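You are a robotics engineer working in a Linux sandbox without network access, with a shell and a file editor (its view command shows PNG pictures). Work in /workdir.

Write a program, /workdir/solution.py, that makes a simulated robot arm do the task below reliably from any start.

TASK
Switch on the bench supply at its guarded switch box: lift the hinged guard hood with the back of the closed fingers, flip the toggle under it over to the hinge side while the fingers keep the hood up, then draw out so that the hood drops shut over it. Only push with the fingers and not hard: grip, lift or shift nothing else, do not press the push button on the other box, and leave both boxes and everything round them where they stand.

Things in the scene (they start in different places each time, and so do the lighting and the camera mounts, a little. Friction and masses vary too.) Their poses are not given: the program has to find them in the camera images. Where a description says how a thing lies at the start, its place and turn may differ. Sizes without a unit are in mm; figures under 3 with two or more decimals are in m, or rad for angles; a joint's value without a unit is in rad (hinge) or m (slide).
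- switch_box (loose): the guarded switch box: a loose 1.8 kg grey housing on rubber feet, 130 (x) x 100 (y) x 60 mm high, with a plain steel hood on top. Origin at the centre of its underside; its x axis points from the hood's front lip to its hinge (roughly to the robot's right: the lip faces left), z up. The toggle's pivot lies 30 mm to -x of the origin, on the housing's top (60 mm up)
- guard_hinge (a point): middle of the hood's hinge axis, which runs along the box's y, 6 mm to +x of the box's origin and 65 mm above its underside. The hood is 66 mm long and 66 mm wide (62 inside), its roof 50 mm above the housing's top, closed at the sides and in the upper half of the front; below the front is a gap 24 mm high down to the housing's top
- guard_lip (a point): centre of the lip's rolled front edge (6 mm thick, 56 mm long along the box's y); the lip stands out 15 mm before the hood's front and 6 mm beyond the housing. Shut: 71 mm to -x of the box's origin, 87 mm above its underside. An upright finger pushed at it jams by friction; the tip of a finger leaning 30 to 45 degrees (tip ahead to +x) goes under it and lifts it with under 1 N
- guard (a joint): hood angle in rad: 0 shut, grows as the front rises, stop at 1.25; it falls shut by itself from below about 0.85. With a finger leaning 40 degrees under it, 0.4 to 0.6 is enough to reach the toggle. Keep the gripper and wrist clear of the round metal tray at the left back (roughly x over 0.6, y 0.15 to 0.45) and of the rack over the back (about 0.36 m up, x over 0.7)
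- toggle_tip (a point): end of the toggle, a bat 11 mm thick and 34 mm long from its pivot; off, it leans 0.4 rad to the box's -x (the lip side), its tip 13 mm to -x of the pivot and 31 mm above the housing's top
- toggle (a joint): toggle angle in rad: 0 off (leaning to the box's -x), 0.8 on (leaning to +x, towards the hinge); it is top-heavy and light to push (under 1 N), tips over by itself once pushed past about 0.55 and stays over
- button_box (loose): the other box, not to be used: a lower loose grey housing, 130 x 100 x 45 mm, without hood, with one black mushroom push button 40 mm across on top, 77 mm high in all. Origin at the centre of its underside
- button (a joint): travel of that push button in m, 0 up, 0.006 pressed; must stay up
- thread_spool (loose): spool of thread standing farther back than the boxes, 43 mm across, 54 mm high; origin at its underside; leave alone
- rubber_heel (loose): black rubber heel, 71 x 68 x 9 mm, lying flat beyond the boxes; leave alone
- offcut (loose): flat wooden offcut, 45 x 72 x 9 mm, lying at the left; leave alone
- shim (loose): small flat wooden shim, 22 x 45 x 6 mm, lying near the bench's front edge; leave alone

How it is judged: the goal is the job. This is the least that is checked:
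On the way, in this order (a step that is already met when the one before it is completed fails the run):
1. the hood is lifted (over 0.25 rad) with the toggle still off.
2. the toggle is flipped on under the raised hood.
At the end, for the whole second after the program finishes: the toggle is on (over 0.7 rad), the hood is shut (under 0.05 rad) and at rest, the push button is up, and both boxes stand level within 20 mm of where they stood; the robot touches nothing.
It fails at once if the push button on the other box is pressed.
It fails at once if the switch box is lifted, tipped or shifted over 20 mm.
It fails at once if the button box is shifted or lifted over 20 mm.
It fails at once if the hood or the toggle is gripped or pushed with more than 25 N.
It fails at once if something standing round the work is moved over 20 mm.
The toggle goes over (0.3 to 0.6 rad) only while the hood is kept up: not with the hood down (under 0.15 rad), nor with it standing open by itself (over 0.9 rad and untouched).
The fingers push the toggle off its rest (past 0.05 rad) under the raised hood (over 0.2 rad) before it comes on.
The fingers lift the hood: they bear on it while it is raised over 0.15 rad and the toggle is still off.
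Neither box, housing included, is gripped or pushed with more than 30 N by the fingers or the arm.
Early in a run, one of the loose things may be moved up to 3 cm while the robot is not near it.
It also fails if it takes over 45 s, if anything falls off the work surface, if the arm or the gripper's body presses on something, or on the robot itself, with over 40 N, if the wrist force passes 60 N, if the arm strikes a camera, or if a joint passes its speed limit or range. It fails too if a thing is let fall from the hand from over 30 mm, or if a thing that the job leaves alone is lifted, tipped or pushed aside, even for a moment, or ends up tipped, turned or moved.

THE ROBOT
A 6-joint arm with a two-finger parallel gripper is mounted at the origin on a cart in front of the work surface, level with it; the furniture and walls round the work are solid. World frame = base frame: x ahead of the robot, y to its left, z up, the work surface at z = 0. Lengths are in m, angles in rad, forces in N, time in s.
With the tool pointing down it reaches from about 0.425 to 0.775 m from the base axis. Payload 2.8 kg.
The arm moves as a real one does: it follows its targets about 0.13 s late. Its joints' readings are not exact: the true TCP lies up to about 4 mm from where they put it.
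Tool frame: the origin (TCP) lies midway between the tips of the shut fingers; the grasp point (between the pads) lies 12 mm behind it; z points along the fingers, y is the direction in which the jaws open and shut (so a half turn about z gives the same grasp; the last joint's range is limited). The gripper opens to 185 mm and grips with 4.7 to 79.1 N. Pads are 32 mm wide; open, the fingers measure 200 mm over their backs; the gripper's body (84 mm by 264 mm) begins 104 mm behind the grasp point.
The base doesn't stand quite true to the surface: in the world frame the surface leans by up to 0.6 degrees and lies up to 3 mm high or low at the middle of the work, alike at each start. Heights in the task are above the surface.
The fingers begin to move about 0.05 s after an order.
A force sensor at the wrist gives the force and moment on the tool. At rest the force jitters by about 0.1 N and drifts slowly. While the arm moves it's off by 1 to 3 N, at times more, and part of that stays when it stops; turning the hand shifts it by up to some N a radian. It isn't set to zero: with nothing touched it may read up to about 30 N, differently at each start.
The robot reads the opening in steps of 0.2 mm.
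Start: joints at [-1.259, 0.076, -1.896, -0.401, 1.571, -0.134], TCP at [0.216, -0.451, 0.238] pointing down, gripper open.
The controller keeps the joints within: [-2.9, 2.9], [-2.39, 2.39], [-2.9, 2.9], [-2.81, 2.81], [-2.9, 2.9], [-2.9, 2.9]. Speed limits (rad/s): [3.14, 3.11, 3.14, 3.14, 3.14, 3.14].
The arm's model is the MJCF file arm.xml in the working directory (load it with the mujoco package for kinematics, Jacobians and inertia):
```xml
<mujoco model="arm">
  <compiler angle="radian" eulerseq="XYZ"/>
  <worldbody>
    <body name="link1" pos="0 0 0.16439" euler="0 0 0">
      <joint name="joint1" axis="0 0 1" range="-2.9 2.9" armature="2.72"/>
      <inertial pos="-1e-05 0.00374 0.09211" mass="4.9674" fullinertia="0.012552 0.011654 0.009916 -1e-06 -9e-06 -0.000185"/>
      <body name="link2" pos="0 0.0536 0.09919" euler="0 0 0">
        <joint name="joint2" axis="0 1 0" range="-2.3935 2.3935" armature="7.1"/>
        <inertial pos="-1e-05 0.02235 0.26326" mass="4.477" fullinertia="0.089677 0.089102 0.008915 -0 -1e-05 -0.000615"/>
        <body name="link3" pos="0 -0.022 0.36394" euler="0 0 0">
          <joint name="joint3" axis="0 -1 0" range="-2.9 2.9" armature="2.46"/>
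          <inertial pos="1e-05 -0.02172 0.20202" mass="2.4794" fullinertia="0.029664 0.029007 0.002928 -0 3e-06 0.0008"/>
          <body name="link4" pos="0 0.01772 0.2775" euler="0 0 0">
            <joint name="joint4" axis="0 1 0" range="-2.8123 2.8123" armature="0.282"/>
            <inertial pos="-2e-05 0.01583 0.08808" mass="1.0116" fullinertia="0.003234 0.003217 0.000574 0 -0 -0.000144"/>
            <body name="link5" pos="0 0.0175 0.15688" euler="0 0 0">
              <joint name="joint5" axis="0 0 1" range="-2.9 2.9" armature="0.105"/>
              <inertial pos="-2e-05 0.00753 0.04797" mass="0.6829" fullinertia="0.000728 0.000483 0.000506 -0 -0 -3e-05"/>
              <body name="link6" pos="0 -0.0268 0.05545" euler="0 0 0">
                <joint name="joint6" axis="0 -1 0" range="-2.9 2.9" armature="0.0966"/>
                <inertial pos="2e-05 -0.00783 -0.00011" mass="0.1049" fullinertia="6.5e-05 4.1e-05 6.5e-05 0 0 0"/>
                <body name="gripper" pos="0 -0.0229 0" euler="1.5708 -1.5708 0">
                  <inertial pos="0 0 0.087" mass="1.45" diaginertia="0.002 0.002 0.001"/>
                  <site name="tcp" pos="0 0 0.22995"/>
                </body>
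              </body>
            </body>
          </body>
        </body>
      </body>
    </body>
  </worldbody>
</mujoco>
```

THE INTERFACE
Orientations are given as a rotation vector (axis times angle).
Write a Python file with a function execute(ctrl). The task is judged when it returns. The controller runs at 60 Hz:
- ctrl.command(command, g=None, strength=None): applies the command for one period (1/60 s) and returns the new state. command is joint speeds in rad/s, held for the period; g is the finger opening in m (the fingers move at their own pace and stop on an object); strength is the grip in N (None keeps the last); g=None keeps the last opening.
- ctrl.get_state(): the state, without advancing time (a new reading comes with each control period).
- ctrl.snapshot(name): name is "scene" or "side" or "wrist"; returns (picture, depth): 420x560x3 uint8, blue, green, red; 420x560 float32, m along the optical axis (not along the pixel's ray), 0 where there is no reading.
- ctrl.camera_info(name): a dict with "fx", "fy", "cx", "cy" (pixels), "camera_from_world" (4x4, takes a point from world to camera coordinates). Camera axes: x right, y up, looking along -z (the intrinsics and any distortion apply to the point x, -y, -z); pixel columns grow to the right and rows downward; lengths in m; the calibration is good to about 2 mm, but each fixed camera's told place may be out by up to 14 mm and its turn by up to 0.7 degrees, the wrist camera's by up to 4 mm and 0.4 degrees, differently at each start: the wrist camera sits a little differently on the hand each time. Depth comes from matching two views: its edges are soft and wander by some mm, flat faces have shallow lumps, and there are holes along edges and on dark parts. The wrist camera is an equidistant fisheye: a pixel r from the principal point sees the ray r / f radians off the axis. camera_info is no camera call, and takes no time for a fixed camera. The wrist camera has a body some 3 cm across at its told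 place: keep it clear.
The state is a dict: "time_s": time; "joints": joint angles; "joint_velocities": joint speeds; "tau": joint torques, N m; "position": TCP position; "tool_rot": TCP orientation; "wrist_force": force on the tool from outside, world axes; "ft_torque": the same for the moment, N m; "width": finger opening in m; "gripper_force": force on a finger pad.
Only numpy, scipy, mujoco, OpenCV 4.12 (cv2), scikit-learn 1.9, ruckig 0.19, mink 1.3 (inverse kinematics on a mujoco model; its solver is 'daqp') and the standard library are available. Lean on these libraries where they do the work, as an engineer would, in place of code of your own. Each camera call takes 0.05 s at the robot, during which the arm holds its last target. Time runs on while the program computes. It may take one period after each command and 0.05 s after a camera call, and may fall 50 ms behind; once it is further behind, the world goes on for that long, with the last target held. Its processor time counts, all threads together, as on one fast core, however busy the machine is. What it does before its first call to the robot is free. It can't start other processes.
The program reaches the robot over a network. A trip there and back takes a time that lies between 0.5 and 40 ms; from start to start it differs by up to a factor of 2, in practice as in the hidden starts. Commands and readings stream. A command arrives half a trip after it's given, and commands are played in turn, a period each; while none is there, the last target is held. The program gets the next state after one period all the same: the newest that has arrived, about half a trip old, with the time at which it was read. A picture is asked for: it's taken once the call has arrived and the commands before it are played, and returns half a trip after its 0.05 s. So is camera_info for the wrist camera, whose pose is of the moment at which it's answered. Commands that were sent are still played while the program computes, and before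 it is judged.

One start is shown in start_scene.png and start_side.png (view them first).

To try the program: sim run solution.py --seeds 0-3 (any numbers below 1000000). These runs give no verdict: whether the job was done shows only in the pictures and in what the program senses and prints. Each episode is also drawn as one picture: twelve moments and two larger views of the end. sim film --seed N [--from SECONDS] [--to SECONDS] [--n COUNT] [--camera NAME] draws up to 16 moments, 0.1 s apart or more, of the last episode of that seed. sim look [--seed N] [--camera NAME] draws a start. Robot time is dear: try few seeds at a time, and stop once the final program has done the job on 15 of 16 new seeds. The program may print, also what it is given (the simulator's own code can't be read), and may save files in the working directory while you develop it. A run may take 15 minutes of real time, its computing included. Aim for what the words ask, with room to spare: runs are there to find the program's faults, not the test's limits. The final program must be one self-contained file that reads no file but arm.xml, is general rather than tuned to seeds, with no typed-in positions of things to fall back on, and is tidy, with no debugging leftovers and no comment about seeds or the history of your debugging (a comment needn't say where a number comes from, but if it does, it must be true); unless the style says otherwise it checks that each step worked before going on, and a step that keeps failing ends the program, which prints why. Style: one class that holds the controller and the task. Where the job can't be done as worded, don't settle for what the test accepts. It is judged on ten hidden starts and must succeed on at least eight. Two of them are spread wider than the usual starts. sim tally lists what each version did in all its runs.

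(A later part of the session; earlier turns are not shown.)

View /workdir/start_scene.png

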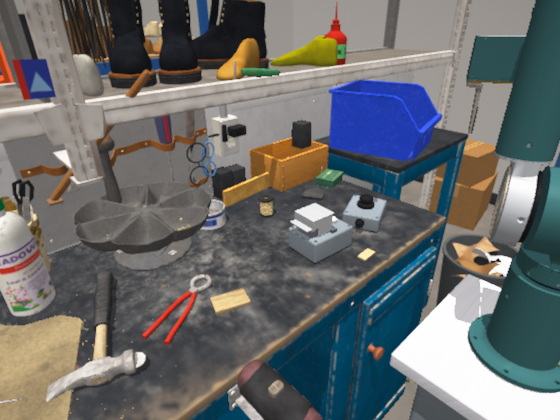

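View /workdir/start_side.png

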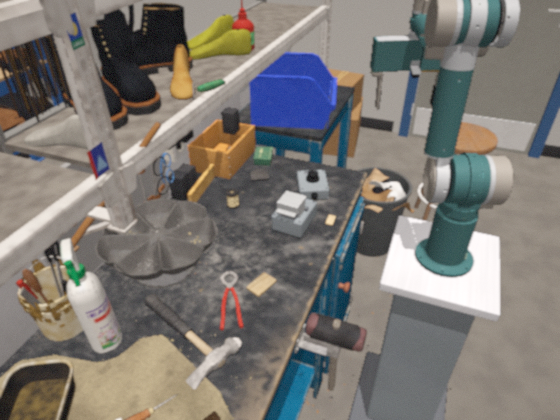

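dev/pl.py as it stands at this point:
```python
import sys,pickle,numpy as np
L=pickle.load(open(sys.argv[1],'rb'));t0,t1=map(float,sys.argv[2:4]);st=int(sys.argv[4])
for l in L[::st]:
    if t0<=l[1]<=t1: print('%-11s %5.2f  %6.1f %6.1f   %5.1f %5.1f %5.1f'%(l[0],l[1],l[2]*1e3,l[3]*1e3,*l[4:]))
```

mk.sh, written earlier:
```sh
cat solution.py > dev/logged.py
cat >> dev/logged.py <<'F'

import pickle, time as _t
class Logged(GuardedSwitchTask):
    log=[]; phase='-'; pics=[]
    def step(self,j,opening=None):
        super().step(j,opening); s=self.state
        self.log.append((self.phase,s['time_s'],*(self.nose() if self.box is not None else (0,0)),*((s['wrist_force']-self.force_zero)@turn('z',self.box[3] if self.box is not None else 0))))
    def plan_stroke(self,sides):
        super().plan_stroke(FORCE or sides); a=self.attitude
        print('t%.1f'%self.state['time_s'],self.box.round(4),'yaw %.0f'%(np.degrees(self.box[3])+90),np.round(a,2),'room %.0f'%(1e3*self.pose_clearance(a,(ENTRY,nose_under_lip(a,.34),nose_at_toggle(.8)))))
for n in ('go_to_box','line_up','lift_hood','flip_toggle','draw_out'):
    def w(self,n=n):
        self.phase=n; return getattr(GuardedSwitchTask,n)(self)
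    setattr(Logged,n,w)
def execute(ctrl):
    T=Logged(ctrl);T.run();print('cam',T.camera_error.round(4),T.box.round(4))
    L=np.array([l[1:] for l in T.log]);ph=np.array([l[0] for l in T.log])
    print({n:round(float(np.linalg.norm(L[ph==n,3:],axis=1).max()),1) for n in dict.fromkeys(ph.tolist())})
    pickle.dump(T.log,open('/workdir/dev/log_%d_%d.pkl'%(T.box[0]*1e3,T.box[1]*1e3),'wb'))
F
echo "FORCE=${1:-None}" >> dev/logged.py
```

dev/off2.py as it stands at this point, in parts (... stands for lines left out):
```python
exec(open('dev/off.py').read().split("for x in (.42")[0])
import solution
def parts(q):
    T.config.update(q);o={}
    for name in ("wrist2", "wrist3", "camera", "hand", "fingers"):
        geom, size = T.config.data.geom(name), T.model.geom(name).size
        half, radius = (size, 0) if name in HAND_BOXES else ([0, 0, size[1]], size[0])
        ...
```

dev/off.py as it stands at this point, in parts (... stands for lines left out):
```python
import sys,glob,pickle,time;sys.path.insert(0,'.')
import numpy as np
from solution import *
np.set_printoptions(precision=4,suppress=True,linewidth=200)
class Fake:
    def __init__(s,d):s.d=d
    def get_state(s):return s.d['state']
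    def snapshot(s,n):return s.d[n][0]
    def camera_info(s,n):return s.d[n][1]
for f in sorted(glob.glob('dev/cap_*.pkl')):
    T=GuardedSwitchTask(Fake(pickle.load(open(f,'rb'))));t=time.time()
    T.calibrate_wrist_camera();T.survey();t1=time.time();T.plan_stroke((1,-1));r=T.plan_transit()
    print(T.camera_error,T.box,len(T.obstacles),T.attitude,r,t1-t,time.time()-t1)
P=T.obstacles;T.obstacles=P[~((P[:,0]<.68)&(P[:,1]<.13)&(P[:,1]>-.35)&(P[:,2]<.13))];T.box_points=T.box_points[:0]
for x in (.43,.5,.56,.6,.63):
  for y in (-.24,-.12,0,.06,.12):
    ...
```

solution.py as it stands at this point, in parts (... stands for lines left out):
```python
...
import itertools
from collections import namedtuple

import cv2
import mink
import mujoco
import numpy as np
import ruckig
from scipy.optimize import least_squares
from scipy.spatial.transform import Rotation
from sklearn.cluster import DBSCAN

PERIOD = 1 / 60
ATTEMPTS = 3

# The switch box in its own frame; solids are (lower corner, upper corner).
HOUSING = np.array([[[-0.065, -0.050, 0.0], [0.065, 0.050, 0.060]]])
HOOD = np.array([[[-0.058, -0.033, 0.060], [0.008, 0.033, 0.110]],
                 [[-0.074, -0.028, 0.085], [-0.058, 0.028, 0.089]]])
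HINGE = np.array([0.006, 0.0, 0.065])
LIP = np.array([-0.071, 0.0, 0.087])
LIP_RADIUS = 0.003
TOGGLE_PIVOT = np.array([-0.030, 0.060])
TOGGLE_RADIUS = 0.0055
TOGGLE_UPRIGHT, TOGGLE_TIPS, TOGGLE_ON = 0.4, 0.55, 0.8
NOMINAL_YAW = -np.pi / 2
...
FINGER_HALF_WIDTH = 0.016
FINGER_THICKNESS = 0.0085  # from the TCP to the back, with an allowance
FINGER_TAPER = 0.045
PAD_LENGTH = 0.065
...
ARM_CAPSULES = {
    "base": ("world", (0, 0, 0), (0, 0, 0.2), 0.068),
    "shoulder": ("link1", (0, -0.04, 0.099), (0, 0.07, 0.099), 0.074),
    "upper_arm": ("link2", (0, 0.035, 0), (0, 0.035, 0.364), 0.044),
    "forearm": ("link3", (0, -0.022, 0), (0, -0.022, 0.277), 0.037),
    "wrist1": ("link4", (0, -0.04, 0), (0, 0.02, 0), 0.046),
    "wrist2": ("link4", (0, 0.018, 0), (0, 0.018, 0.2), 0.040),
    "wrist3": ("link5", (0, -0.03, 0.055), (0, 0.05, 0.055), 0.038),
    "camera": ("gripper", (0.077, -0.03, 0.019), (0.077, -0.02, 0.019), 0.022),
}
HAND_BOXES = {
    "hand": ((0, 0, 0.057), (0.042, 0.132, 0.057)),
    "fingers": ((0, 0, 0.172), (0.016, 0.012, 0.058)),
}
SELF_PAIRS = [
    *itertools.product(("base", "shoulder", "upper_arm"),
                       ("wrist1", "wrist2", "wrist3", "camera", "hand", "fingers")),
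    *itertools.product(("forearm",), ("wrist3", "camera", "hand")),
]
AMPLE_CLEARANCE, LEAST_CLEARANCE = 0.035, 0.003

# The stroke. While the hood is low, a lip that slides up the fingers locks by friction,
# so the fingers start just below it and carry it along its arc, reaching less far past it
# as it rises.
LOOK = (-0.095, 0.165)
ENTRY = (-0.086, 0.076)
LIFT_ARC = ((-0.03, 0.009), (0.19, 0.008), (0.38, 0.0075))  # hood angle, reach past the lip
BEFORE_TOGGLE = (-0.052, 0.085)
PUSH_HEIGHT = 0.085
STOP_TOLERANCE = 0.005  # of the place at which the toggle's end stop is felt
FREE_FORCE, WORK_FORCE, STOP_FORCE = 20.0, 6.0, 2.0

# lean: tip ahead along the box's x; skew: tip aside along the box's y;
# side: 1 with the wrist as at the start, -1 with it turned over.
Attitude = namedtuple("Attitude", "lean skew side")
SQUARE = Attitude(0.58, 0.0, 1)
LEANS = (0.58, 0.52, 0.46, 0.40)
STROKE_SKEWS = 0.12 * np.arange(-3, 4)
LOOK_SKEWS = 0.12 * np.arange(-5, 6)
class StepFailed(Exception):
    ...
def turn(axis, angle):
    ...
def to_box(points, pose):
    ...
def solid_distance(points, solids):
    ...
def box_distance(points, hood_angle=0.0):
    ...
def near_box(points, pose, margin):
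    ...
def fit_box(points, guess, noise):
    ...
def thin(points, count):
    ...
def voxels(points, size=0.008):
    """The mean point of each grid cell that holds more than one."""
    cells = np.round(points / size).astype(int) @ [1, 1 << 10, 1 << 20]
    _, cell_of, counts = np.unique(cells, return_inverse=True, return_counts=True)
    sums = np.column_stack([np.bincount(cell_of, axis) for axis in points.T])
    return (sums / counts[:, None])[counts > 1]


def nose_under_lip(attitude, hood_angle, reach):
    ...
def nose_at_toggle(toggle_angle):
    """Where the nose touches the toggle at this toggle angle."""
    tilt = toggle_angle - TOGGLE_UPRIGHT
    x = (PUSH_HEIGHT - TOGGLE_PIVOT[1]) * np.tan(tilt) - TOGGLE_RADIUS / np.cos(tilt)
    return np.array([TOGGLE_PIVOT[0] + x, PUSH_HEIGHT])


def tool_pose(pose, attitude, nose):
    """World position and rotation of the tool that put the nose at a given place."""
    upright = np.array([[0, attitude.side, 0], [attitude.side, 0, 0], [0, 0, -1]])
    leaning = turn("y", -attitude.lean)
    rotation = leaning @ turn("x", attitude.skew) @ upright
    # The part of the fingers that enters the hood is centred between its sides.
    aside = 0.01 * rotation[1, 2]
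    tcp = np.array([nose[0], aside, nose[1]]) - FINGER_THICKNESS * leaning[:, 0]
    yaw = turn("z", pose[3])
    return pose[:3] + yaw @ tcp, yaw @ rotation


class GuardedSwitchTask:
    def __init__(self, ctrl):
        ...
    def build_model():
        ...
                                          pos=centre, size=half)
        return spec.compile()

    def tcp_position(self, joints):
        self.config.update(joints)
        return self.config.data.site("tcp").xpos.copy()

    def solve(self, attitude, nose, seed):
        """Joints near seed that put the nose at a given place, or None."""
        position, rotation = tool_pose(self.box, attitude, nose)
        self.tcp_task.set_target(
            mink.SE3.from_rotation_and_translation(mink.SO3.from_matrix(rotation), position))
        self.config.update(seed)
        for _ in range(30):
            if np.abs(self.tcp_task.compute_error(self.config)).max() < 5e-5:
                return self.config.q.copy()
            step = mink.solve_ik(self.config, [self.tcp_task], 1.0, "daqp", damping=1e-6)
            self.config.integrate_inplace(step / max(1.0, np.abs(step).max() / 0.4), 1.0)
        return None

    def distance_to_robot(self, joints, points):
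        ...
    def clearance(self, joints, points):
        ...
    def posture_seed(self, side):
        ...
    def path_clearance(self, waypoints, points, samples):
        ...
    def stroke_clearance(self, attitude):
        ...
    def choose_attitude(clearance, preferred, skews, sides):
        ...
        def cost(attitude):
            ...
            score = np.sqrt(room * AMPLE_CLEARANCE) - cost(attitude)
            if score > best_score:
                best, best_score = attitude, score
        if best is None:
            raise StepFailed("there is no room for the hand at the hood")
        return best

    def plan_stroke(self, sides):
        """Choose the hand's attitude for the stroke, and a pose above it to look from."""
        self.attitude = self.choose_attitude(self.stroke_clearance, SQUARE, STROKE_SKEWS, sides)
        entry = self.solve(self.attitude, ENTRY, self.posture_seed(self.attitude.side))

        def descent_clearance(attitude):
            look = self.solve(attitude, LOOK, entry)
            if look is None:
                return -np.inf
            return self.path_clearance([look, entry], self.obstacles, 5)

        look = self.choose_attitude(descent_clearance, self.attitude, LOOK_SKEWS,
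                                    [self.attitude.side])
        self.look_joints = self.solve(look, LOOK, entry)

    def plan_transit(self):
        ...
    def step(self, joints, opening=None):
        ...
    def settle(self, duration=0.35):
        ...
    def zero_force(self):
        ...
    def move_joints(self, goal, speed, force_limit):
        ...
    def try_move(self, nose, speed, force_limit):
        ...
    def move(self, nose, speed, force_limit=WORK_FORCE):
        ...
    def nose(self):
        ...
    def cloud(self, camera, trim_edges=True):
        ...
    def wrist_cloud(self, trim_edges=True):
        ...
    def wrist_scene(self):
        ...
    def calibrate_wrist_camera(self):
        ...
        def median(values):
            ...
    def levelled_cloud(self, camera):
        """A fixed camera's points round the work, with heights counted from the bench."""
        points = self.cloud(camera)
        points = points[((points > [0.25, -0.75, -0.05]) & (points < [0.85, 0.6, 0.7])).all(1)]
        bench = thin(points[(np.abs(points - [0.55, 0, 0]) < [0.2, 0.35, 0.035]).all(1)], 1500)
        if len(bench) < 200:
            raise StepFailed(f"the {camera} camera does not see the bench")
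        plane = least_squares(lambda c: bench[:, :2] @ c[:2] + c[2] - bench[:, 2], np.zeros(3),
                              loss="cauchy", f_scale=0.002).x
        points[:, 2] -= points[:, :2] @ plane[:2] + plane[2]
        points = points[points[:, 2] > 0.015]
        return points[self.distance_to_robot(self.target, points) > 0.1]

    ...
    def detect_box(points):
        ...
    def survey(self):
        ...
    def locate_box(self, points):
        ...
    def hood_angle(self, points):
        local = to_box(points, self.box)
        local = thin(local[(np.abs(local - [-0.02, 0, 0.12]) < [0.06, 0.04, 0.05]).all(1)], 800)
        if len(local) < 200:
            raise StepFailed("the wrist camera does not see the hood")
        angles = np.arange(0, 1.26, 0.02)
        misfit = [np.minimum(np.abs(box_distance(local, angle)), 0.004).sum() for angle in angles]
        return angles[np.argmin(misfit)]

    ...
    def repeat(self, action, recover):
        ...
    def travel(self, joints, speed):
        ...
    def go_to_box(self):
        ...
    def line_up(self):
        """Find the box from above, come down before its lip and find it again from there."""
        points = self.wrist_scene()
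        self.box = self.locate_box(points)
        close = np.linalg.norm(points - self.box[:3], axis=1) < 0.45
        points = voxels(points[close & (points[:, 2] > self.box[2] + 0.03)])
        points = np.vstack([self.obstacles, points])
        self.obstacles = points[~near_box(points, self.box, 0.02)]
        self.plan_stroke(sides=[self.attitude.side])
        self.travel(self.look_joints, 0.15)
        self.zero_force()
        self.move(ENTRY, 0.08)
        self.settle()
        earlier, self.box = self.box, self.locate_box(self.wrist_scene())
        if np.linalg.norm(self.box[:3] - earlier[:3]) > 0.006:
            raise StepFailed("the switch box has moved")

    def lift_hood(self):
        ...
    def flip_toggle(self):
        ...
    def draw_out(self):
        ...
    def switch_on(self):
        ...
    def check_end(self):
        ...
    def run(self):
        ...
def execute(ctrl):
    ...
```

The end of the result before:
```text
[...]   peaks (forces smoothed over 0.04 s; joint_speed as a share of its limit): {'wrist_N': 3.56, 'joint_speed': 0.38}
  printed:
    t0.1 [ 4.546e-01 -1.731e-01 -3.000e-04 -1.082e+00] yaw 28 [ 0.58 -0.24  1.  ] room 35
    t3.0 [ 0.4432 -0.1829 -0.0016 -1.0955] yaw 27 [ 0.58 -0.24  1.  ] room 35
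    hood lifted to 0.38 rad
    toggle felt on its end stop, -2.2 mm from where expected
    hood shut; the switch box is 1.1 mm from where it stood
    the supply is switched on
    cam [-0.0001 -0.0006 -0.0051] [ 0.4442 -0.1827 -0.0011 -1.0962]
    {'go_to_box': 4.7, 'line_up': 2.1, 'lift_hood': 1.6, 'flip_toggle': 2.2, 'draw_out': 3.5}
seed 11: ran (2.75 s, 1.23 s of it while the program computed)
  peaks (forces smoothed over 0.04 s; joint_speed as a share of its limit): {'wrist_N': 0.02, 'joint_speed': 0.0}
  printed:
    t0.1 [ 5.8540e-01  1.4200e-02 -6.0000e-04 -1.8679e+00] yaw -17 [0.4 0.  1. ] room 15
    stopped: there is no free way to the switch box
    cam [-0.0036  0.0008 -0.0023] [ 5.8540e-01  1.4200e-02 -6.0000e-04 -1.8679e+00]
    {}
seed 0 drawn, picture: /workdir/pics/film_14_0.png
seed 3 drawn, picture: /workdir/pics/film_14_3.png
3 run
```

```bash
cd /workdir; cat > dev/off3.py <<'E'
exec(open('dev/off.py').read().split("for f in sorted")[0])
src=open('dev/off2.py').read();exec(src[src.index('def parts'):src.index('for b in')])
T=GuardedSwitchTask(Fake(pickle.load(open(sorted(glob.glob('dev/cap_*.pkl'))[4],'rb'))));T.survey()
T.box=np.array([.5854,.0142,-.0006,-1.8679]);T.plan_stroke((1,-1));g=T.look_joints;print(g,T.attitude)
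T.obstacles=np.vstack([T.obstacles,T.box_points])
for back,fold in ((0,0),(.15,.1),(.3,.2),(.3,0),(.5,.2)):
    v=g+[0,-back,-fold,0,0,0];print(back,fold)
    for q in [*np.linspace(T.target,v,20),*np.linspace(v,g,5)]:
        c=T.clearance(q,T.obstacles)
        if c<.02:print('  ',round(c*1e3),T.tcp_position(q),parts(q))
E
python3 dev/off3.py
```

```text
[ 0.3151  0.5852 -1.9185 -1.1491  0.9908  0.4484] Attitude(lean=0.4, skew=np.float64(0.0), side=1)
0 0
0.15 0.1
0.3 0.2
0.3 0
0.5 0.2
```

```bash
cd /workdir; cat > dev/cap3.py <<'E'
import pickle
def execute(ctrl):
    d={'state':ctrl.get_state()};L=[]
    for k in range(4):
        L.append({**d,**{n:(ctrl.snapshot(n),ctrl.camera_info(n)) for n in ('scene','side')}})
    pickle.dump(L,open('/workdir/dev/multi.pkl','wb'))
E
sim run dev/cap3.py --seeds 11 | head -1; cat > dev/off4.py <<'E'
exec(open('dev/off.py').read().split("for f in sorted")[0])
src=open('dev/off2.py').read();exec(src[src.index('def parts'):src.index('for b in')])
for d in pickle.load(open('dev/multi.pkl','rb'))+[pickle.load(open(f,'rb')) for f in sorted(glob.glob('dev/cap_*.pkl'))]:
    T=GuardedSwitchTask(Fake(d));T.survey();P=T.obstacles
    T.plan_stroke((1,-1));g=T.look_joints
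    print(T.box,np.round(T.attitude,2),[round(1e3*T.path_clearance([T.target,g+[0,-b,-f,0,0,0],g],np.vstack([P,T.box_points]),20)) for b,f in ((0,0),(.15,.1),(.3,.2),(.5,.2))])
    P=P[(P[:,0]<.68)&(P[:,2]>.13)&(P[:,1]<.5)];l=DBSCAN(.02,min_samples=1).fit_predict(P)
    print('    ',[(int((l==k).sum()),P[l==k].mean(0).round(2).tolist()) for k in range(l.max()+1) if P[l==k].mean(0)[1]>-.42])
E
python3 dev/off4.py
```

```text
seed 11: ran (1.72 s)
[ 0.5848  0.0135 -0.001  -1.8676] [0.4 0.  1. ] [34, 35, 35, 35]
     []
[ 0.5852  0.0138 -0.0006 -1.8663] [0.4 0.  1. ] [0, 0, 0, 0]
     [(1, [0.32, -0.42, 0.25])]
[ 0.5851  0.0138 -0.0006 -1.8654] [0.4 0.  1. ] [1, 1, 2, 3]
     [(1, [0.33, -0.42, 0.25])]
[ 0.5857  0.0133 -0.0009 -1.8674] [0.4 0.  1. ] [2, 3, 3, 4]
     [(1, [0.33, -0.41, 0.25])]
[ 0.4481 -0.1765  0.0003 -1.0939] [ 0.58 -0.24  1.  ] [35, 35, 27, 27]
     []
[ 0.5189 -0.0352 -0.0003 -1.6729] [0.58 0.36 1.  ] [35, 35, 35, 35]
     []
[ 0.5667 -0.1386 -0.0005 -1.0113] [0.58 0.   1.  ] [35, 35, 35, 35]
     []
[ 0.5897  0.0729 -0.0008 -1.1949] [0.58 0.12 1.  ] [35, 35, 35, 35]
     []
[ 0.5848  0.0135 -0.001  -1.8676] [0.4 0.  1. ] [34, 35, 35, 35]
     []
[ 0.4513  0.0103 -0.0003 -1.8884] [0.58 0.36 1.  ] [35, 35, 35, 35]
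     []
[ 0.4573  0.1123 -0.0004 -0.845 ] [0.58 0.   1.  ] [35, 35, 35, 35]
     []
```

```bash
cd /workdir; cat > dev/ed5.py <<'E'
exec(open('dev/ed.py').read().split('rep("LOOK')[0])
rep('''        return points[self.distance_to_robot(self.target, points) > 0.1]
''','''        on_open_fingers = np.linalg.norm(points - self.state["position"], axis=1) < 0.17
        return points[~on_open_fingers & (self.distance_to_robot(self.target, points) > 0.08)]
''')
rep('''that holds more than one."""''','''that holds more than one, without stray cells."""''')
rep('''    return (sums / counts[:, None])[counts > 1]
''','''    means = (sums / counts[:, None])[counts > 1]
    return means[KDTree(means).query_ball_point(means, 2.5 * size, return_length=True) > 3]
''')
rep("from scipy.spatial.transform","from scipy.spatial import KDTree\nfrom scipy.spatial.transform")
open('solution.py','w').write(s)
E
python3 dev/ed5.py; python3 dev/off4.py | grep -v '^ *\[\]'; sh dev/mk.sh; sim run dev/logged.py --seeds 11,12;  sh dev/mk.sh '(-1,)'; sim run dev/logged.py --seeds 3
```

```text
[ 0.5848  0.0135 -0.001  -1.8676] [0.4 0.  1. ] [34, 35, 35, 35]
[ 0.5852  0.0138 -0.0006 -1.8663] [0.4 0.  1. ] [34, 35, 35, 35]
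[ 0.5851  0.0138 -0.0006 -1.8654] [0.4 0.  1. ] [21, 35, 35, 35]
[ 0.5857  0.0133 -0.0009 -1.8674] [0.4 0.  1. ] [20, 35, 35, 35]
[ 0.4481 -0.1765  0.0003 -1.0939] [ 0.58 -0.24  1.  ] [35, 35, 27, 27]
[ 0.5189 -0.0352 -0.0003 -1.6729] [0.58 0.36 1.  ] [35, 35, 35, 35]
[ 0.5667 -0.1386 -0.0005 -1.0113] [0.58 0.   1.  ] [35, 35, 35, 35]
[ 0.5897  0.0729 -0.0008 -1.1949] [0.58 0.12 1.  ] [35, 35, 35, 35]
[ 0.5848  0.0135 -0.001  -1.8676] [0.4 0.  1. ] [34, 35, 35, 35]
[ 0.4513  0.0103 -0.0003 -1.8884] [0.58 0.36 1.  ] [35, 35, 35, 35]
[ 0.4573  0.1123 -0.0004 -0.845 ] [0.58 0.   1.  ] [35, 35, 35, 35]
seed 11: ran (18.89 s, 1.59 s of it while the program computed)
  peaks (forces smoothed over 0.04 s; joint_speed as a share of its limit): {'wrist_N': 5.3, 'joint_speed': 0.32}
  printed:
    t0.1 [ 5.8540e-01  1.4200e-02 -6.0000e-04 -1.8679e+00] yaw -17 [0.4 0.  1. ] room 15
    t3.6 [ 5.8700e-01  1.0800e-02 -9.0000e-04 -1.8938e+00] yaw -19 [0.4 0.  1. ] room 15
    hood lifted to 0.38 rad
    toggle felt on its end stop, -0.9 mm from where expected
    hood shut; the switch box is 5.0 mm from where it stood
    the supply is switched on
    cam [-0.0036  0.0008 -0.0023] [ 5.8680e-01  1.2000e-02 -1.0000e-03 -1.8798e+00]
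    {'go_to_box': 4.9, 'line_up': 1.9, 'lift_hood': 5.4, 'flip_toggle': 2.1, 'draw_out': 2.9}
seed 12: ran (17.83 s, 0.69 s of it while the program computed)
  peaks (forces smoothed over 0.04 s; joint_speed as a share of its limit): {'wrist_N': 3.17, 'joint_speed': 0.38}
  printed:
    t0.1 [ 4.608e-01  1.154e-01 -8.000e-04 -8.443e-01] yaw 42 [0.58 0.   1.  ] room 35
    t3.4 [ 0.4587  0.1112 -0.0031 -0.8337] yaw 42 [0.58 0.   1.  ] room 35
    hood lifted to 0.38 rad
    toggle felt on its end stop, -1.4 mm from where expected
    hood shut; the switch box is 1.0 mm from where it stood
    the supply is switched on
    cam [ 0.0009 -0.001  -0.0058] [ 0.4598  0.1121 -0.0028 -0.8283]
    {'go_to_box': 6.2, 'line_up': 1.2, 'lift_hood': 2.9, 'flip_toggle': 2.2, 'draw_out': 3.4}
seed 11 drawn, picture: /workdir/pics/film_17_11.png
seed 12 drawn, picture: /workdir/pics/film_17_12.png
2 run
seed 3: ran (18.06 s, 0.86 s of it while the program computed)
  peaks (forces smoothed over 0.04 s; joint_speed as a share of its limit): {'wrist_N': 3.2, 'joint_speed': 0.38}
  printed:
    t0.1 [ 4.546e-01 -1.731e-01 -3.000e-04 -1.082e+00] yaw 28 [ 0.58  0.   -1.  ] room 35
    t4.3 [ 4.4570e-01 -1.8060e-01  3.0000e-04 -1.0875e+00] yaw 28 [ 0.58  0.   -1.  ] room 35
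    hood lifted to 0.38 rad
    toggle felt on its end stop, -2.0 mm from where expected
    hood shut; the switch box is 0.6 mm from where it stood
    the supply is switched on
    cam [-0.0001 -0.0006 -0.0051] [ 4.4580e-01 -1.8100e-01  6.0000e-04 -1.0918e+00]
    {'go_to_box': 5.0, 'line_up': 1.8, 'lift_hood': 2.3, 'flip_toggle': 2.2, 'draw_out': 3.2}
seed 3 drawn, picture: /workdir/pics/film_18_3.png
1 run
```

```bash
cd /workdir; ls dev/log_*; python3 dev/pl.py dev/log_586* 7 15 4; sim film --seed 11 --from 7.5 --to 17 --n 12 --camera wrist
```

View /workdir/pics/film_18_3.png

```text
dev/log_444_-182.pkl
dev/log_445_-180.pkl
dev/log_459_112.pkl
dev/log_524_-30.pkl
dev/log_585_14.pkl
dev/log_586_12.pkl
lift_hood    7.03   -85.2   76.9     0.0  -0.1  -0.1
lift_hood    7.09   -85.2   76.9    -0.0   0.0   0.0
lift_hood    7.16   -85.2   76.9     0.1  -0.3  -0.0
lift_hood    7.22   -85.3   76.8    -0.1   0.0   0.3
lift_hood    7.29   -85.0   76.1     0.3   0.1   0.1
lift_hood    7.36   -84.6   75.2    -0.1  -0.1  -0.6
lift_hood    7.42   -84.4   74.9     0.2  -0.2  -0.4
lift_hood    7.49   -84.0   75.1     0.0  -0.3   0.0
lift_hood    7.56   -83.5   75.6     0.2  -0.1   0.1
lift_hood    7.62   -83.0   75.9    -0.1  -0.4   0.1
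lift_hood    7.69   -81.8   76.0    -0.5  -0.4   0.5
lift_hood    7.76   -80.0   76.1     0.2  -0.2   0.5
lift_hood    7.83   -77.9   76.1     0.0   0.4   0.1
lift_hood    7.89   -75.8   76.0     0.4  -0.5  -0.3
lift_hood    7.96   -73.9   76.0    -0.2  -0.6  -0.3
lift_hood    8.03   -72.5   75.9     0.6  -0.2  -0.1
lift_hood    8.09   -71.8   75.9     0.2  -0.2  -0.0
lift_hood    8.16   -71.6   76.5    -0.1   0.4  -0.5
lift_hood    8.22   -71.4   77.9     0.1   0.1   0.0
lift_hood    8.29   -71.3   79.6    -0.0   0.6   0.2
lift_hood    8.36   -70.7   81.2    -1.1   1.4   0.0
lift_hood    8.43   -70.1   82.6    -2.3   1.1   0.5
lift_hood    8.49   -69.5   84.0    -2.6   2.1   0.3
lift_hood    8.56   -68.9   85.4    -3.6   2.5   0.7
lift_hood    8.62   -68.3   86.9    -3.9   2.5   1.6
lift_hood    8.69   -67.6   88.2    -4.5   2.7   1.4
lift_hood    8.76   -66.9   89.6    -2.3   0.8   1.4
lift_hood    8.82   -66.0   90.8    -2.1   0.8   1.0
lift_hood    8.89   -65.6   91.8    -2.1   0.5   1.1
lift_hood    8.96   -65.3   92.3    -1.8  -0.7   0.6
lift_hood    9.03   -65.1   92.8    -1.9  -1.1   0.6
lift_hood    9.09   -64.5   93.9    -1.0  -0.9   0.2
lift_hood    9.16   -63.5   95.4     0.1  -0.3  -0.3
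lift_hood    9.22   -62.6   97.2     0.5   0.1   0.2
lift_hood    9.29   -61.8   98.9    -0.2  -0.1  -0.5
lift_hood    9.36   -61.0  100.6    -0.1  -0.3  -0.7
lift_hood    9.43   -60.4  102.2    -0.2  -0.5  -0.4
lift_hood    9.49   -59.7  103.9    -0.3   0.1  -0.8
lift_hood    9.56   -59.0  105.5     0.4  -0.1  -0.6
lift_hood    9.62   -58.5  106.8     0.1  -0.2  -0.2
lift_hood    9.69   -58.3  107.5     0.1  -0.1   0.0
lift_hood    9.76   -58.2  107.6    -0.1  -0.1  -0.2
lift_hood    9.82   -58.2  107.6    -0.3   0.1  -0.0
lift_hood    9.89   -58.2  107.6    -0.2   0.1   0.0
flip_toggle 10.01   -58.2  107.6    -0.5   0.1   0.1
flip_toggle 10.07   -58.2  107.6    -0.2   0.0  -0.0
flip_toggle 10.14   -58.2  107.5    -0.7   0.5   0.7
flip_toggle 10.21   -57.8  106.8    -0.6   0.5  -0.2
flip_toggle 10.28   -57.3  105.9    -0.3   0.1   0.6
flip_toggle 10.34   -57.0  104.7    -0.4  -0.1   0.4
flip_toggle 10.41   -56.5  102.5    -0.4  -0.1   0.5
flip_toggle 10.47   -55.9   99.8    -1.2  -0.1   0.1
flip_toggle 10.54   -55.2   97.2    -0.5   0.7  -0.3
flip_toggle 10.61   -54.6   94.9    -0.6  -0.2   0.2
flip_toggle 10.68   -54.1   92.7    -0.9  -0.1   0.8
flip_toggle 10.74   -53.6   90.7    -0.5   0.2  -0.1
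flip_toggle 10.81   -53.1   88.8    -0.6  -0.3  -0.0
flip_toggle 10.88   -52.6   87.0    -0.5  -0.2   0.1
flip_toggle 10.94   -52.2   85.9    -0.5   0.1  -0.3
flip_toggle 11.01   -52.1   85.6    -0.6  -0.5   0.1
flip_toggle 11.07   -51.6   85.4    -0.6   0.1   0.8
flip_toggle 11.14   -50.4   84.8    -0.9  -0.1  -0.0
flip_toggle 11.21   -48.9   83.9    -0.5   0.2   0.3
flip_toggle 11.28   -47.4   83.2    -0.4   0.3  -0.2
flip_toggle 11.34   -46.0   83.2    -0.6   0.1   0.3
flip_toggle 11.41   -44.9   83.8    -0.8  -0.7   0.1
flip_toggle 11.47   -43.7   84.5    -1.0  -0.6   0.1
flip_toggle 11.54   -42.4   85.0    -0.8  -0.5   0.0
flip_toggle 11.61   -41.1   85.4    -0.8  -0.1   0.1
flip_toggle 11.68   -39.7   85.6    -0.7   0.2  -0.0
flip_toggle 11.74   -38.4   85.7    -0.7   0.8   0.0
flip_toggle 11.81   -37.0   85.7    -0.5   0.4   0.6
flip_toggle 11.88   -35.7   85.7    -0.2   0.1   0.5
flip_toggle 11.94   -34.3   85.7    -0.5  -0.1   0.2
flip_toggle 12.01   -33.1   85.7    -0.4  -0.0   0.4
flip_toggle 12.07   -32.2   85.6    -0.1   0.2   0.2
flip_toggle 12.14   -32.0   85.7    -0.2  -0.0   0.2
flip_toggle 12.21   -32.0   85.7    -0.3  -0.2  -0.0
flip_toggle 12.28   -32.0   85.7     0.0  -0.2  -0.2
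flip_toggle 12.34   -32.0   85.7     0.1  -0.2  -0.1
flip_toggle 12.41   -32.0   85.7    -0.1   0.0   0.1
flip_toggle 12.47   -32.0   85.7    -0.1   0.0   0.0
flip_toggle 12.54   -32.0   85.8     0.0   0.1   0.4
flip_toggle 12.61   -31.8   85.7     0.0   0.3  -0.1
flip_toggle 12.68   -31.5   85.7    -0.1  -0.1  -0.0
flip_toggle 12.74   -31.2   85.7    -0.1   0.1  -0.1
flip_toggle 12.81   -30.9   85.8    -0.0   0.1   0.1
flip_toggle 12.88   -30.6   85.8    -0.2  -0.0   0.1
flip_toggle 12.94   -30.3   85.8    -0.1  -0.2   0.0
flip_toggle 13.01   -30.0   85.8    -0.2  -0.1   0.2
flip_toggle 13.07   -29.8   85.7    -0.1  -0.1  -0.0
flip_toggle 13.14   -29.5   85.7    -0.1  -0.1   0.2
flip_toggle 13.21   -29.3   85.7    -0.2   0.0   0.1
flip_toggle 13.28   -29.0   85.7    -0.1  -0.0   0.3
flip_toggle 13.34   -28.7   85.8    -0.2  -0.0  -0.1
flip_toggle 13.41   -28.4   85.8    -0.2   0.1  -0.1
flip_toggle 13.47   -28.1   85.7    -0.1  -0.1  -0.1
flip_toggle 13.54   -27.9   85.7    -0.2  -0.0   0.2
flip_toggle 13.61   -27.6   85.7    -0.1  -0.2  -0.1
flip_toggle 13.68   -27.4   85.7    -0.2  -0.0  -0.1
flip_toggle 13.74   -27.1   85.7     0.2   0.1   0.1
flip_toggle 13.81   -26.8   85.7    -0.2  -0.2  -0.0
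flip_toggle 13.88   -26.6   85.7    -0.8   0.1  -0.3
flip_toggle 13.94   -26.4   85.7    -1.3   0.1  -0.5
flip_toggle 14.01   -26.3   85.7    -2.0   0.1  -0.5
draw_out    14.07   -26.2   85.7    -2.6   0.3  -0.8
draw_out    14.14   -26.1   85.7    -2.7   0.3  -0.8
draw_out    14.21   -26.1   85.7    -2.7   0.2  -0.9
draw_out    14.28   -26.3   86.0    -0.5  -0.2  -1.1
draw_out    14.34   -27.7   86.9     0.2  -0.5  -0.4
draw_out    14.41   -30.5   87.7     0.2  -0.2   0.3
draw_out    14.47   -33.6   87.6     0.1  -0.0   0.3
draw_out    14.54   -36.8   87.1     1.2   0.7  -0.0
draw_out    14.61   -40.1   86.6    -0.6   0.1   0.0
draw_out    14.68   -43.3   86.3     0.1  -0.6   0.3
draw_out    14.74   -46.3   86.1    -0.6  -0.7  -0.4
draw_out    14.81   -49.2   86.1    -0.6  -0.3  -0.2
draw_out    14.88   -52.0   86.1    -0.5  -0.5   0.0
draw_out    14.94   -54.8   86.1    -0.1   0.4   0.5
picture: /workdir/pics/part_1_11.png
```

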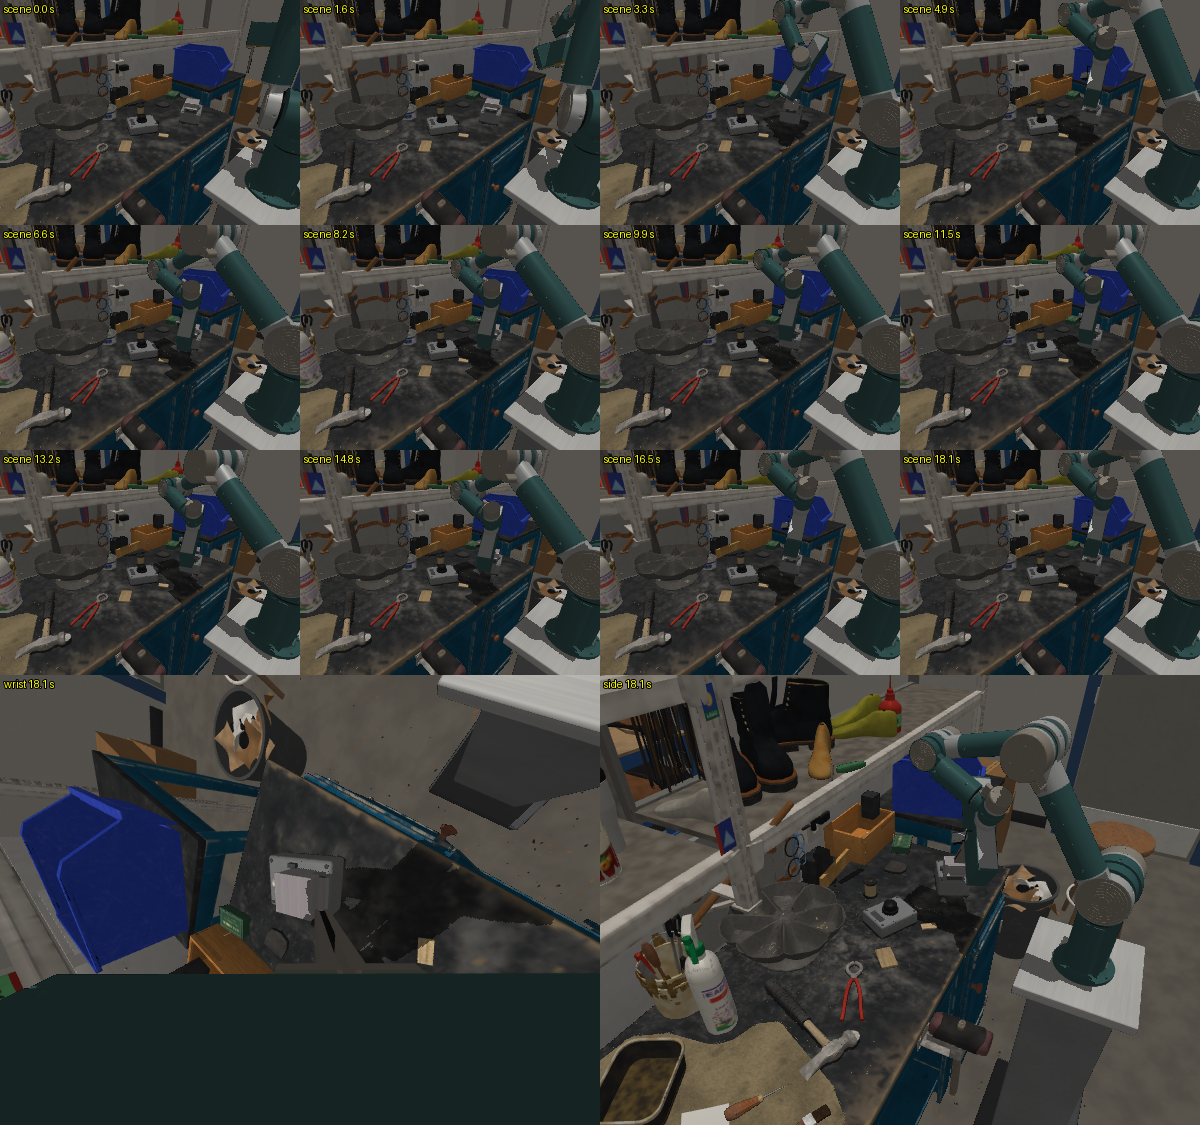

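View /workdir/pics/part_1_11.png

```bash
cd /workdir; cat > dev/ed6.py <<'E'
exec(open('dev/ed.py').read().split('rep("LOOK')[0])
rep("ENTRY = (-0.086, 0.076)","ENTRY = (-0.086, 0.074)")
between("LIFT_ARC =","BEFORE_TOGGLE =",'''LIFT_ARC = (  # hood angle, reach past the lip
    (-0.03, 0.011), (0.10, 0.0085), (0.22, 0.0075), (0.38, 0.0075))
''')
open('solution.py','w').write(s)
s=open('dev/mk.sh').read()
s=s.replace("    def plan_stroke","""    def locate_box(self,p):
        b=super().locate_box(p);print('   fit',(b*1e3).round(1));self.pics.append((p,b));return b
    def plan_stroke""").replace("pickle.dump(T.log","pickle.dump(T.pics,open('/workdir/dev/pics.pkl','wb'));pickle.dump(T.log").replace("import pickle,","np.set_printoptions(suppress=True)\nimport pickle,")
open('dev/mk.sh','w').write(s)
E
python3 dev/ed6.py; sh dev/mk.sh; sim run dev/logged.py --seeds 11
```

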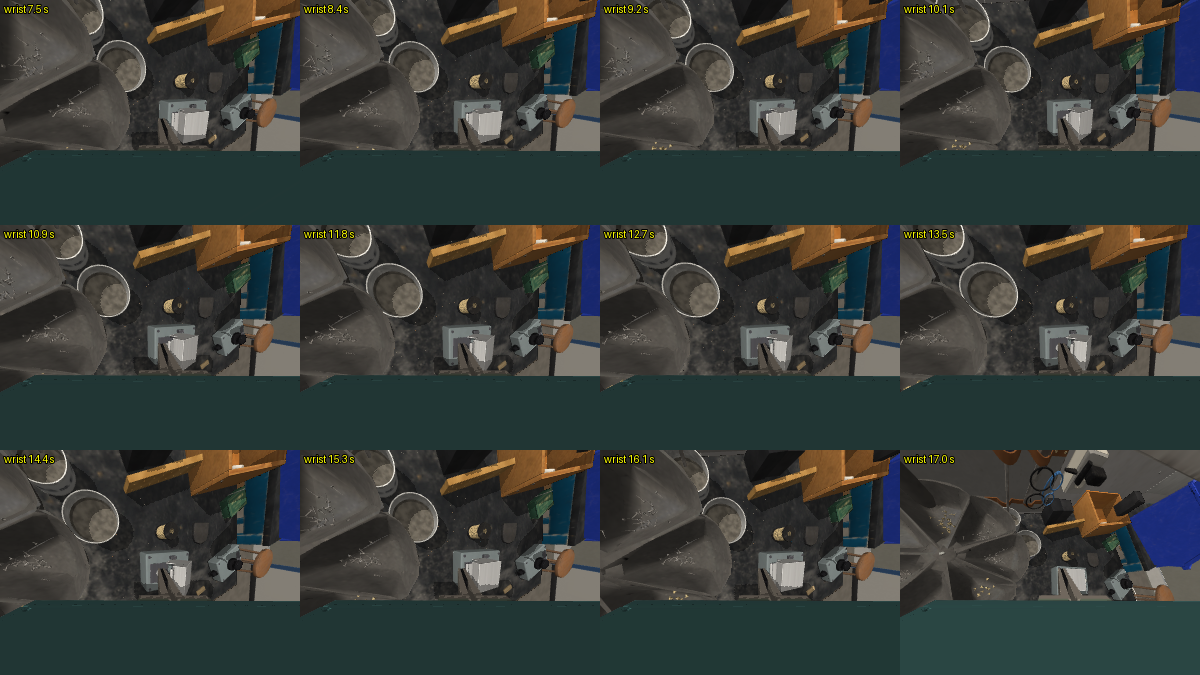

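```text
seed 11: ran (20.23 s, 1.6 s of it while the program computed)
  peaks (forces smoothed over 0.04 s; joint_speed as a share of its limit): {'wrist_N': 2.74, 'joint_speed': 0.33}
  printed:
    t0.1 [ 0.5854  0.0142 -0.0006 -1.8679] yaw -17 [0.4  0.12 1.  ] room 16
       fit [  589.5     9.8    -0.9 -1890.2]
    t4.3 [ 0.5895  0.0098 -0.0009 -1.8902] yaw -18 [0.4 0.  1. ] room 13
       fit [  586.8    12.     -0.9 -1877.3]
    hood lifted to 0.38 rad
    toggle felt on its end stop, -1.1 mm from where expected
       fit [  585.2    11.2    -0.6 -1897.8]
    hood shut; the switch box is 1.8 mm from where it stood
    the supply is switched on
    cam [-0.0036  0.0008 -0.0023] [ 0.5868  0.012  -0.0009 -1.8773]
    {'go_to_box': 4.4, 'line_up': 2.2, 'lift_hood': 2.4, 'flip_toggle': 2.1, 'draw_out': 2.9}
seed 11 drawn, picture: /workdir/pics/film_19_11.png
1 run
```

```bash
cd /workdir; cat > dev/ed7.py <<'E'
exec(open('dev/ed.py').read().split('rep("LOOK')[0])
rep('''def tool_pose(pose, attitude, nose):
    """World position and rotation of the tool that put the nose at a given place."""''','''def tool_pose(pose, attitude, nose, aim=STROKE_AIM):
    """World position and rotation of the tool that put the nose at a given place.

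    The tool's axis crosses the box's middle plane at the distance aim beyond the TCP.
    """''')
between("    # The part of the fingers that enters","    yaw = turn",'''    tcp = np.array([nose[0], -aim * rotation[1, 2], nose[1]]) - FINGER_THICKNESS * leaning[:, 0]
''')
rep("PUSH_HEIGHT = 0.085\n","PUSH_HEIGHT = 0.085\nSTROKE_AIM = -0.01      # keeps skewed fingers midway between the hood's sides\nLOOK_AIM = 0.09         # keeps the box in the wrist camera's view\n")
rep("def solve(self, attitude, nose, seed):","def solve(self, attitude, nose, seed, aim=STROKE_AIM):")
rep("tool_pose(self.box, attitude, nose)","tool_pose(self.box, attitude, nose, aim)")
rep("self.solve(attitude, LOOK, entry)","self.solve(attitude, LOOK, entry, LOOK_AIM)")
rep("self.solve(look, LOOK, entry)","self.solve(look, LOOK, entry, LOOK_AIM)")
rep("earlier[:3]) > 0.006","earlier[:3]) > 0.01")
rep('''            raise StepFailed("the wrist camera does not see the hood")''','''            raise StepFailed("the wrist camera does not see the hood")''')
open('solution.py','w').write(s)
E
python3 dev/ed7.py; sh dev/mk.sh; OMP_NUM_THREADS=1 python3 dev/off.py | tail -25; sim run dev/logged.py --seeds 100-103
```

```text
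0.43 -0.24  | 0.58 +0.00 +1 c35 r1 35 35 | 0.58 +0.00 +1 c35 r1 35 35 | 0.58 +0.00 +1 c35 r1 35 35 | 0.58 -0.24 +1 c35 r1 35 35 | 0.58 +0.00 -1 c35 r1 35 35 | 0.58 +0.00 -1 c35 r1 35 35
0.43 -0.12  | 0.58 +0.00 +1 c35 r1 35 35 | 0.58 +0.00 +1 c35 r1 35 35 | 0.58 +0.00 +1 c35 r1 35 35 | 0.58 -0.24 +1 c35 r1 35 35 | 0.58 +0.00 -1 c35 r1 30 30 | 0.58 +0.00 -1 c35 r1 28 28
0.43 +0.00  | 0.58 +0.36 +1 c25 r1 35 25 | 0.58 +0.12 +1 c35 r1 35 35 | 0.58 +0.00 +1 c35 r1 35 35 | 0.58 +0.00 +1 c35 r1 35 35 | 0.58 -0.24 +1 c35 r1 35 35 | 0.58 +0.00 -1 c35 r1 28 28
0.43 +0.06  | 0.58 +0.36 +1 c23 r1 35 23 | 0.58 +0.00 +1 c32 r1 35 30 | 0.58 +0.00 +1 c35 r1 35 35 | 0.58 +0.00 +1 c35 r1 35 35 | 0.58 -0.12 +1 c35 r1 35 35 | 0.58 -0.36 +1 c35 r1 35 35
0.43 +0.12  | 0.58 +0.36 +1 c21 r1 35 21 | 0.58 +0.12 +1 c35 r1 35 35 | 0.58 +0.00 +1 c35 r1 35 35 | 0.58 +0.00 +1 c35 r1 35 35 | 0.58 +0.00 +1 c35 r1 35 35 | 0.58 -0.24 +1 c35 r1 35 35
0.50 -0.24  | 0.58 +0.00 +1 c35 r1 35 35 | 0.58 +0.00 +1 c35 r1 35 35 | 0.58 +0.00 +1 c35 r1 35 35 | 0.58 +0.00 +1 c35 r1 35 35 | 0.58 -0.24 +1 c35 r1 35 35 | 0.58 +0.00 -1 c35 r1 35 35
0.50 -0.12  | 0.58 +0.00 +1 c35 r1 35 35 | 0.58 +0.00 +1 c35 r1 35 35 | 0.58 +0.00 +1 c35 r1 35 35 | 0.58 +0.00 +1 c35 r1 35 35 | 0.58 -0.12 +1 c33 r1 35 33 | 0.58 +0.00 -1 c35 r1 35 35
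0.50 +0.00  | 0.40 +0.00 +1 c13 r2 25 13 | 0.40 +0.00 +1 c13 r1 35 13 | 0.58 +0.00 +1 c35 r1 35 35 | 0.58 +0.00 +1 c35 r1 35 35 | 0.58 +0.00 +1 c35 r1 35 35 | 0.58 -0.24 +1 c35 r1 35 35
0.50 +0.06  | 0.40 +0.00 +1 c14 r2 25 14 | 0.40 +0.00 +1 c14 r1 30 14 | 0.58 +0.00 +1 c35 r1 35 35 | 0.58 +0.00 +1 c35 r1 35 35 | 0.58 +0.00 +1 c35 r1 35 35 | 0.58 -0.12 +1 c35 r1 35 35
0.50 +0.12  | 0.40 +0.00 +1 c14 r2 18 14 | 0.40 +0.00 +1 c12 r2 35 12 | 0.58 +0.00 +1 c35 r1 35 35 | 0.58 +0.00 +1 c35 r1 35 35 | 0.58 +0.00 +1 c35 r1 35 35 | 0.58 +0.00 +1 c35 r1 35 35
0.56 -0.24  | 0.58 +0.24 +1 c35 r1 35 33 | 0.58 +0.00 +1 c35 r1 35 35 | 0.58 +0.00 +1 c35 r1 35 35 | 0.58 +0.00 +1 c35 r1 35 35 | 0.58 +0.00 +1 c35 r1 35 35 | 0.58 -0.24 +1 c35 r1 35 35
0.56 -0.12  | 0.52 +0.24 +1 c35 r1 35 34 | 0.52 +0.00 +1 c35 r1 35 35 | 0.58 +0.00 +1 c35 r1 35 35 | 0.58 +0.00 +1 c35 r1 35 35 | 0.58 +0.00 +1 c35 r1 35 35 | 0.58 -0.12 +1 c35 r1 35 35
0.56 +0.00  | 0.40 +0.00 +1 c13 r1 35 13 | 0.40 +0.00 +1 c13 r2 31 13 | 0.58 +0.36 +1 c35 r1 35 35 | 0.58 +0.00 +1 c35 r1 35 35 | 0.58 +0.00 +1 c35 r1 35 35 | 0.58 +0.00 +1 c35 r1 35 35
0.56 +0.06  | 0.40 +0.00 +1 c 9 r2 28  6 | 0.40 +0.00 +1 c10 r2 31 10 | 0.58 +0.36 +1 c35 r1 35 35 | 0.58 +0.00 +1 c35 r1 35 35 | 0.58 +0.00 +1 c35 r1 35 35 | 0.58 +0.00 +1 c35 r1 35 35
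0.56 +0.12  | no room for the han | no room for the han | 0.58 +0.36 +1 c33 r1 35 32 | 0.58 +0.00 +1 c35 r1 35 35 | 0.58 +0.00 +1 c35 r1 35 35 | 0.58 +0.00 +1 c35 r1 35 35
0.60 -0.24  | 0.58 +0.36 +1 c34 r1 35 35 | 0.58 +0.12 +1 c34 r1 35 34 | 0.58 +0.00 +1 c35 r1 35 35 | 0.58 +0.00 +1 c35 r1 35 35 | 0.58 +0.00 +1 c35 r1 35 35 | 0.58 +0.00 +1 c35 r1 35 35
0.60 -0.12  | 0.52 +0.24 +1 c19 r1 33 17 | 0.52 +0.12 +1 c25 r1 35 25 | 0.58 +0.00 +1 c35 r1 32 35 | 0.58 +0.00 +1 c35 r1 35 35 | 0.58 +0.00 +1 c35 r1 35 35 | 0.58 +0.00 +1 c35 r1 35 35
0.60 +0.00  | 0.40 +0.12 +1 c 5 r2 35  7 | 0.40 +0.12 +1 c15 r1 35 15 | 0.40 +0.00 +1 c13 r2 34 13 | 0.58 +0.00 +1 c35 r1 35 35 | 0.58 +0.00 +1 c35 r1 35 35 | 0.58 +0.00 +1 c35 r1 35 35
0.60 +0.06  | 0.40 +0.24 +1 c 3 r2 35  3 | 0.40 +0.12 +1 c 9 r2 26  9 | 0.40 +0.36 +1 c17 r1 35 17 | 0.58 +0.12 +1 c35 r1 35 35 | 0.58 +0.00 +1 c35 r1 35 35 | 0.58 +0.00 +1 c35 r1 35 35
0.60 +0.12  | no room for the han | no room for the han | 0.52 +0.36 +1 c 4 r1 35  3 | 0.58 +0.12 +1 c31 r1 35 29 | 0.58 +0.00 +1 c35 r1 35 35 | 0.58 +0.00 +1 c35 r1 35 35
0.63 -0.24  | 0.58 +0.36 +1 c22 r1 35 20 | 0.58 +0.24 +1 c31 r1 35 35 | 0.58 +0.00 +1 c35 r1 35 35 | 0.58 +0.00 +1 c35 r1 35 35 | 0.58 +0.00 +1 c35 r1 35 35 | 0.58 +0.00 +1 c35 r1 35 35
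0.63 -0.12  | 0.46 +0.36 +1 c13 r1 34 15 | 0.52 +0.24 +1 c17 r1 35 17 | 0.58 +0.12 +1 c35 r1 35 35 | 0.58 +0.00 +1 c35 r1 35 35 | 0.58 +0.00 +1 c35 r1 35 35 | 0.58 +0.00 +1 c35 r1 35 35
0.63 +0.00  | no room for the han | 0.40 +0.24 +1 c 9 r1 34 11 | 0.40 +0.00 +1 c13 r2 35 13 | 0.58 +0.12 +1 c35 r1 35 35 | 0.58 +0.00 +1 c35 r1 35 35 | 0.58 +0.00 +1 c35 r1 35 35
0.63 +0.06  | no room for the han | no room for the han | 0.40 +0.00 +1 c 9 r2 35  9 | 0.58 +0.36 +1 c35 r1 35 35 | 0.58 +0.00 +1 c35 r1 35 35 | 0.58 +0.00 +1 c35 r1 35 35
0.63 +0.12  | no room for the han | no room for the han | no room for the han | 0.58 +0.36 +1 c15 r1 35 13 | 0.58 +0.00 +1 c30 r1 35 27 | 0.58 +0.00 +1 c35 r1 35 35
seed 100: ran (17.48 s, 0.68 s of it while the program computed)
  peaks (forces smoothed over 0.04 s; joint_speed as a share of its limit): {'wrist_N': 2.91, 'joint_speed': 0.38}
  printed:
    t0.1 [ 0.4336 -0.0205  0.0005 -1.5338] yaw 2 [0.58 0.   1.  ] room 35
       fit [  428.1   -21.5    -1.9 -1534. ]
    t3.1 [ 0.4281 -0.0215 -0.0019 -1.534 ] yaw 2 [0.58 0.   1.  ] room 35
       fit [  428.4   -20.6    -1.6 -1537.2]
    hood lifted to 0.38 rad
    toggle felt on its end stop, -1.9 mm from where expected
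       fit [  428.    -21.4    -1.9 -1534.4]
    hood shut; the switch box is 1.0 mm from where it stood
    the supply is switched on
    cam [-0.0029 -0.0008 -0.0033] [ 0.4284 -0.0206 -0.0016 -1.5372]
    {'go_to_box': 5.1, 'line_up': 1.9, 'lift_hood': 1.3, 'flip_toggle': 2.0, 'draw_out': 3.2}
seed 101: ran (18.16 s, 0.77 s of it while the program computed)
  peaks (forces smoothed over 0.04 s; joint_speed as a share of its limit): {'wrist_N': 3.48, 'joint_speed': 0.37}
  printed:
    t0.1 [ 0.4924 -0.2025  0.0006 -1.6881] yaw -7 [ 0.58 -0.24  1.  ] room 34
       fit [  475.3  -215.5     0.7 -1689.8]
    t2.7 [ 0.4753 -0.2155  0.0007 -1.6898] yaw -7 [0.52 0.   1.  ] room 28
       fit [  476.7  -215.     -0.1 -1684.7]
    hood lifted to 0.38 rad
    toggle felt on its end stop, -1.4 mm from where expected
       fit [  475.3  -215.4    -0.4 -1685.7]
    hood shut; the switch box is 1.5 mm from where it stood
    the supply is switched on
    cam [-0.002  -0.0002 -0.0044] [ 0.4767 -0.215  -0.0001 -1.6847]
    {'go_to_box': 5.2, 'line_up': 1.9, 'lift_hood': 1.3, 'flip_toggle': 2.0, 'draw_out': 3.3}
seed 102: ran (17.82 s, 0.87 s of it while the program computed)
  peaks (forces smoothed over 0.04 s; joint_speed as a share of its limit): {'wrist_N': 3.03, 'joint_speed': 0.38}
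  printed:
    t0.1 [ 0.5066  0.1508 -0.0001 -0.8577] yaw 41 [0.58 0.   1.  ] room 35
       fit [ 507.2  146.4   -3.4 -852. ]
    t3.5 [ 0.5072  0.1464 -0.0034 -0.852 ] yaw 41 [0.58 0.   1.  ] room 35
       fit [ 508.   148.    -3.1 -846.8]
    hood lifted to 0.38 rad
    toggle felt on its end stop, -2.0 mm from where expected
       fit [ 508.   147.    -3.3 -850.3]
    hood shut; the switch box is 1.0 mm from where it stood
    the supply is switched on
    cam [ 0.0015 -0.0009 -0.0002] [ 0.508   0.148  -0.0031 -0.8468]
    {'go_to_box': 4.9, 'line_up': 2.0, 'lift_hood': 1.5, 'flip_toggle': 2.1, 'draw_out': 3.1}
seed 103: ran (16.8 s, 0.64 s of it while the program computed)
  peaks (forces smoothed over 0.04 s; joint_speed as a share of its limit): {'wrist_N': 3.18, 'joint_speed': 0.38}
  printed:
    t0.1 [ 0.5096 -0.2988 -0.0001 -1.4862] yaw 5 [0.58 0.   1.  ] room 35
       fit [  506.3  -291.     -0.5 -1503.6]
    t2.6 [ 0.5063 -0.291  -0.0005 -1.5036] yaw 4 [0.58 0.   1.  ] room 35
       fit [  507.6  -290.5    -0.2 -1502.5]
    hood lifted to 0.38 rad
    toggle felt on its end stop, -1.8 mm from where expected
       fit [  506.7  -291.1    -0.2 -1499.2]
    hood shut; the switch box is 1.1 mm from where it stood
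    the supply is switched on
    cam [-0.002   0.0014 -0.0037] [ 0.5076 -0.2905 -0.0002 -1.5025]
    {'go_to_box': 4.9, 'line_up': 1.8, 'lift_hood': 1.3, 'flip_toggle': 2.0, 'draw_out': 3.1}
seed 100 drawn, picture: /workdir/pics/film_23_100.png
seed 101 drawn, picture: /workdir/pics/film_23_101.png
seed 102 drawn, picture: /workdir/pics/film_23_102.png
seed 103 drawn, picture: /workdir/pics/film_23_103.png
4 run
```

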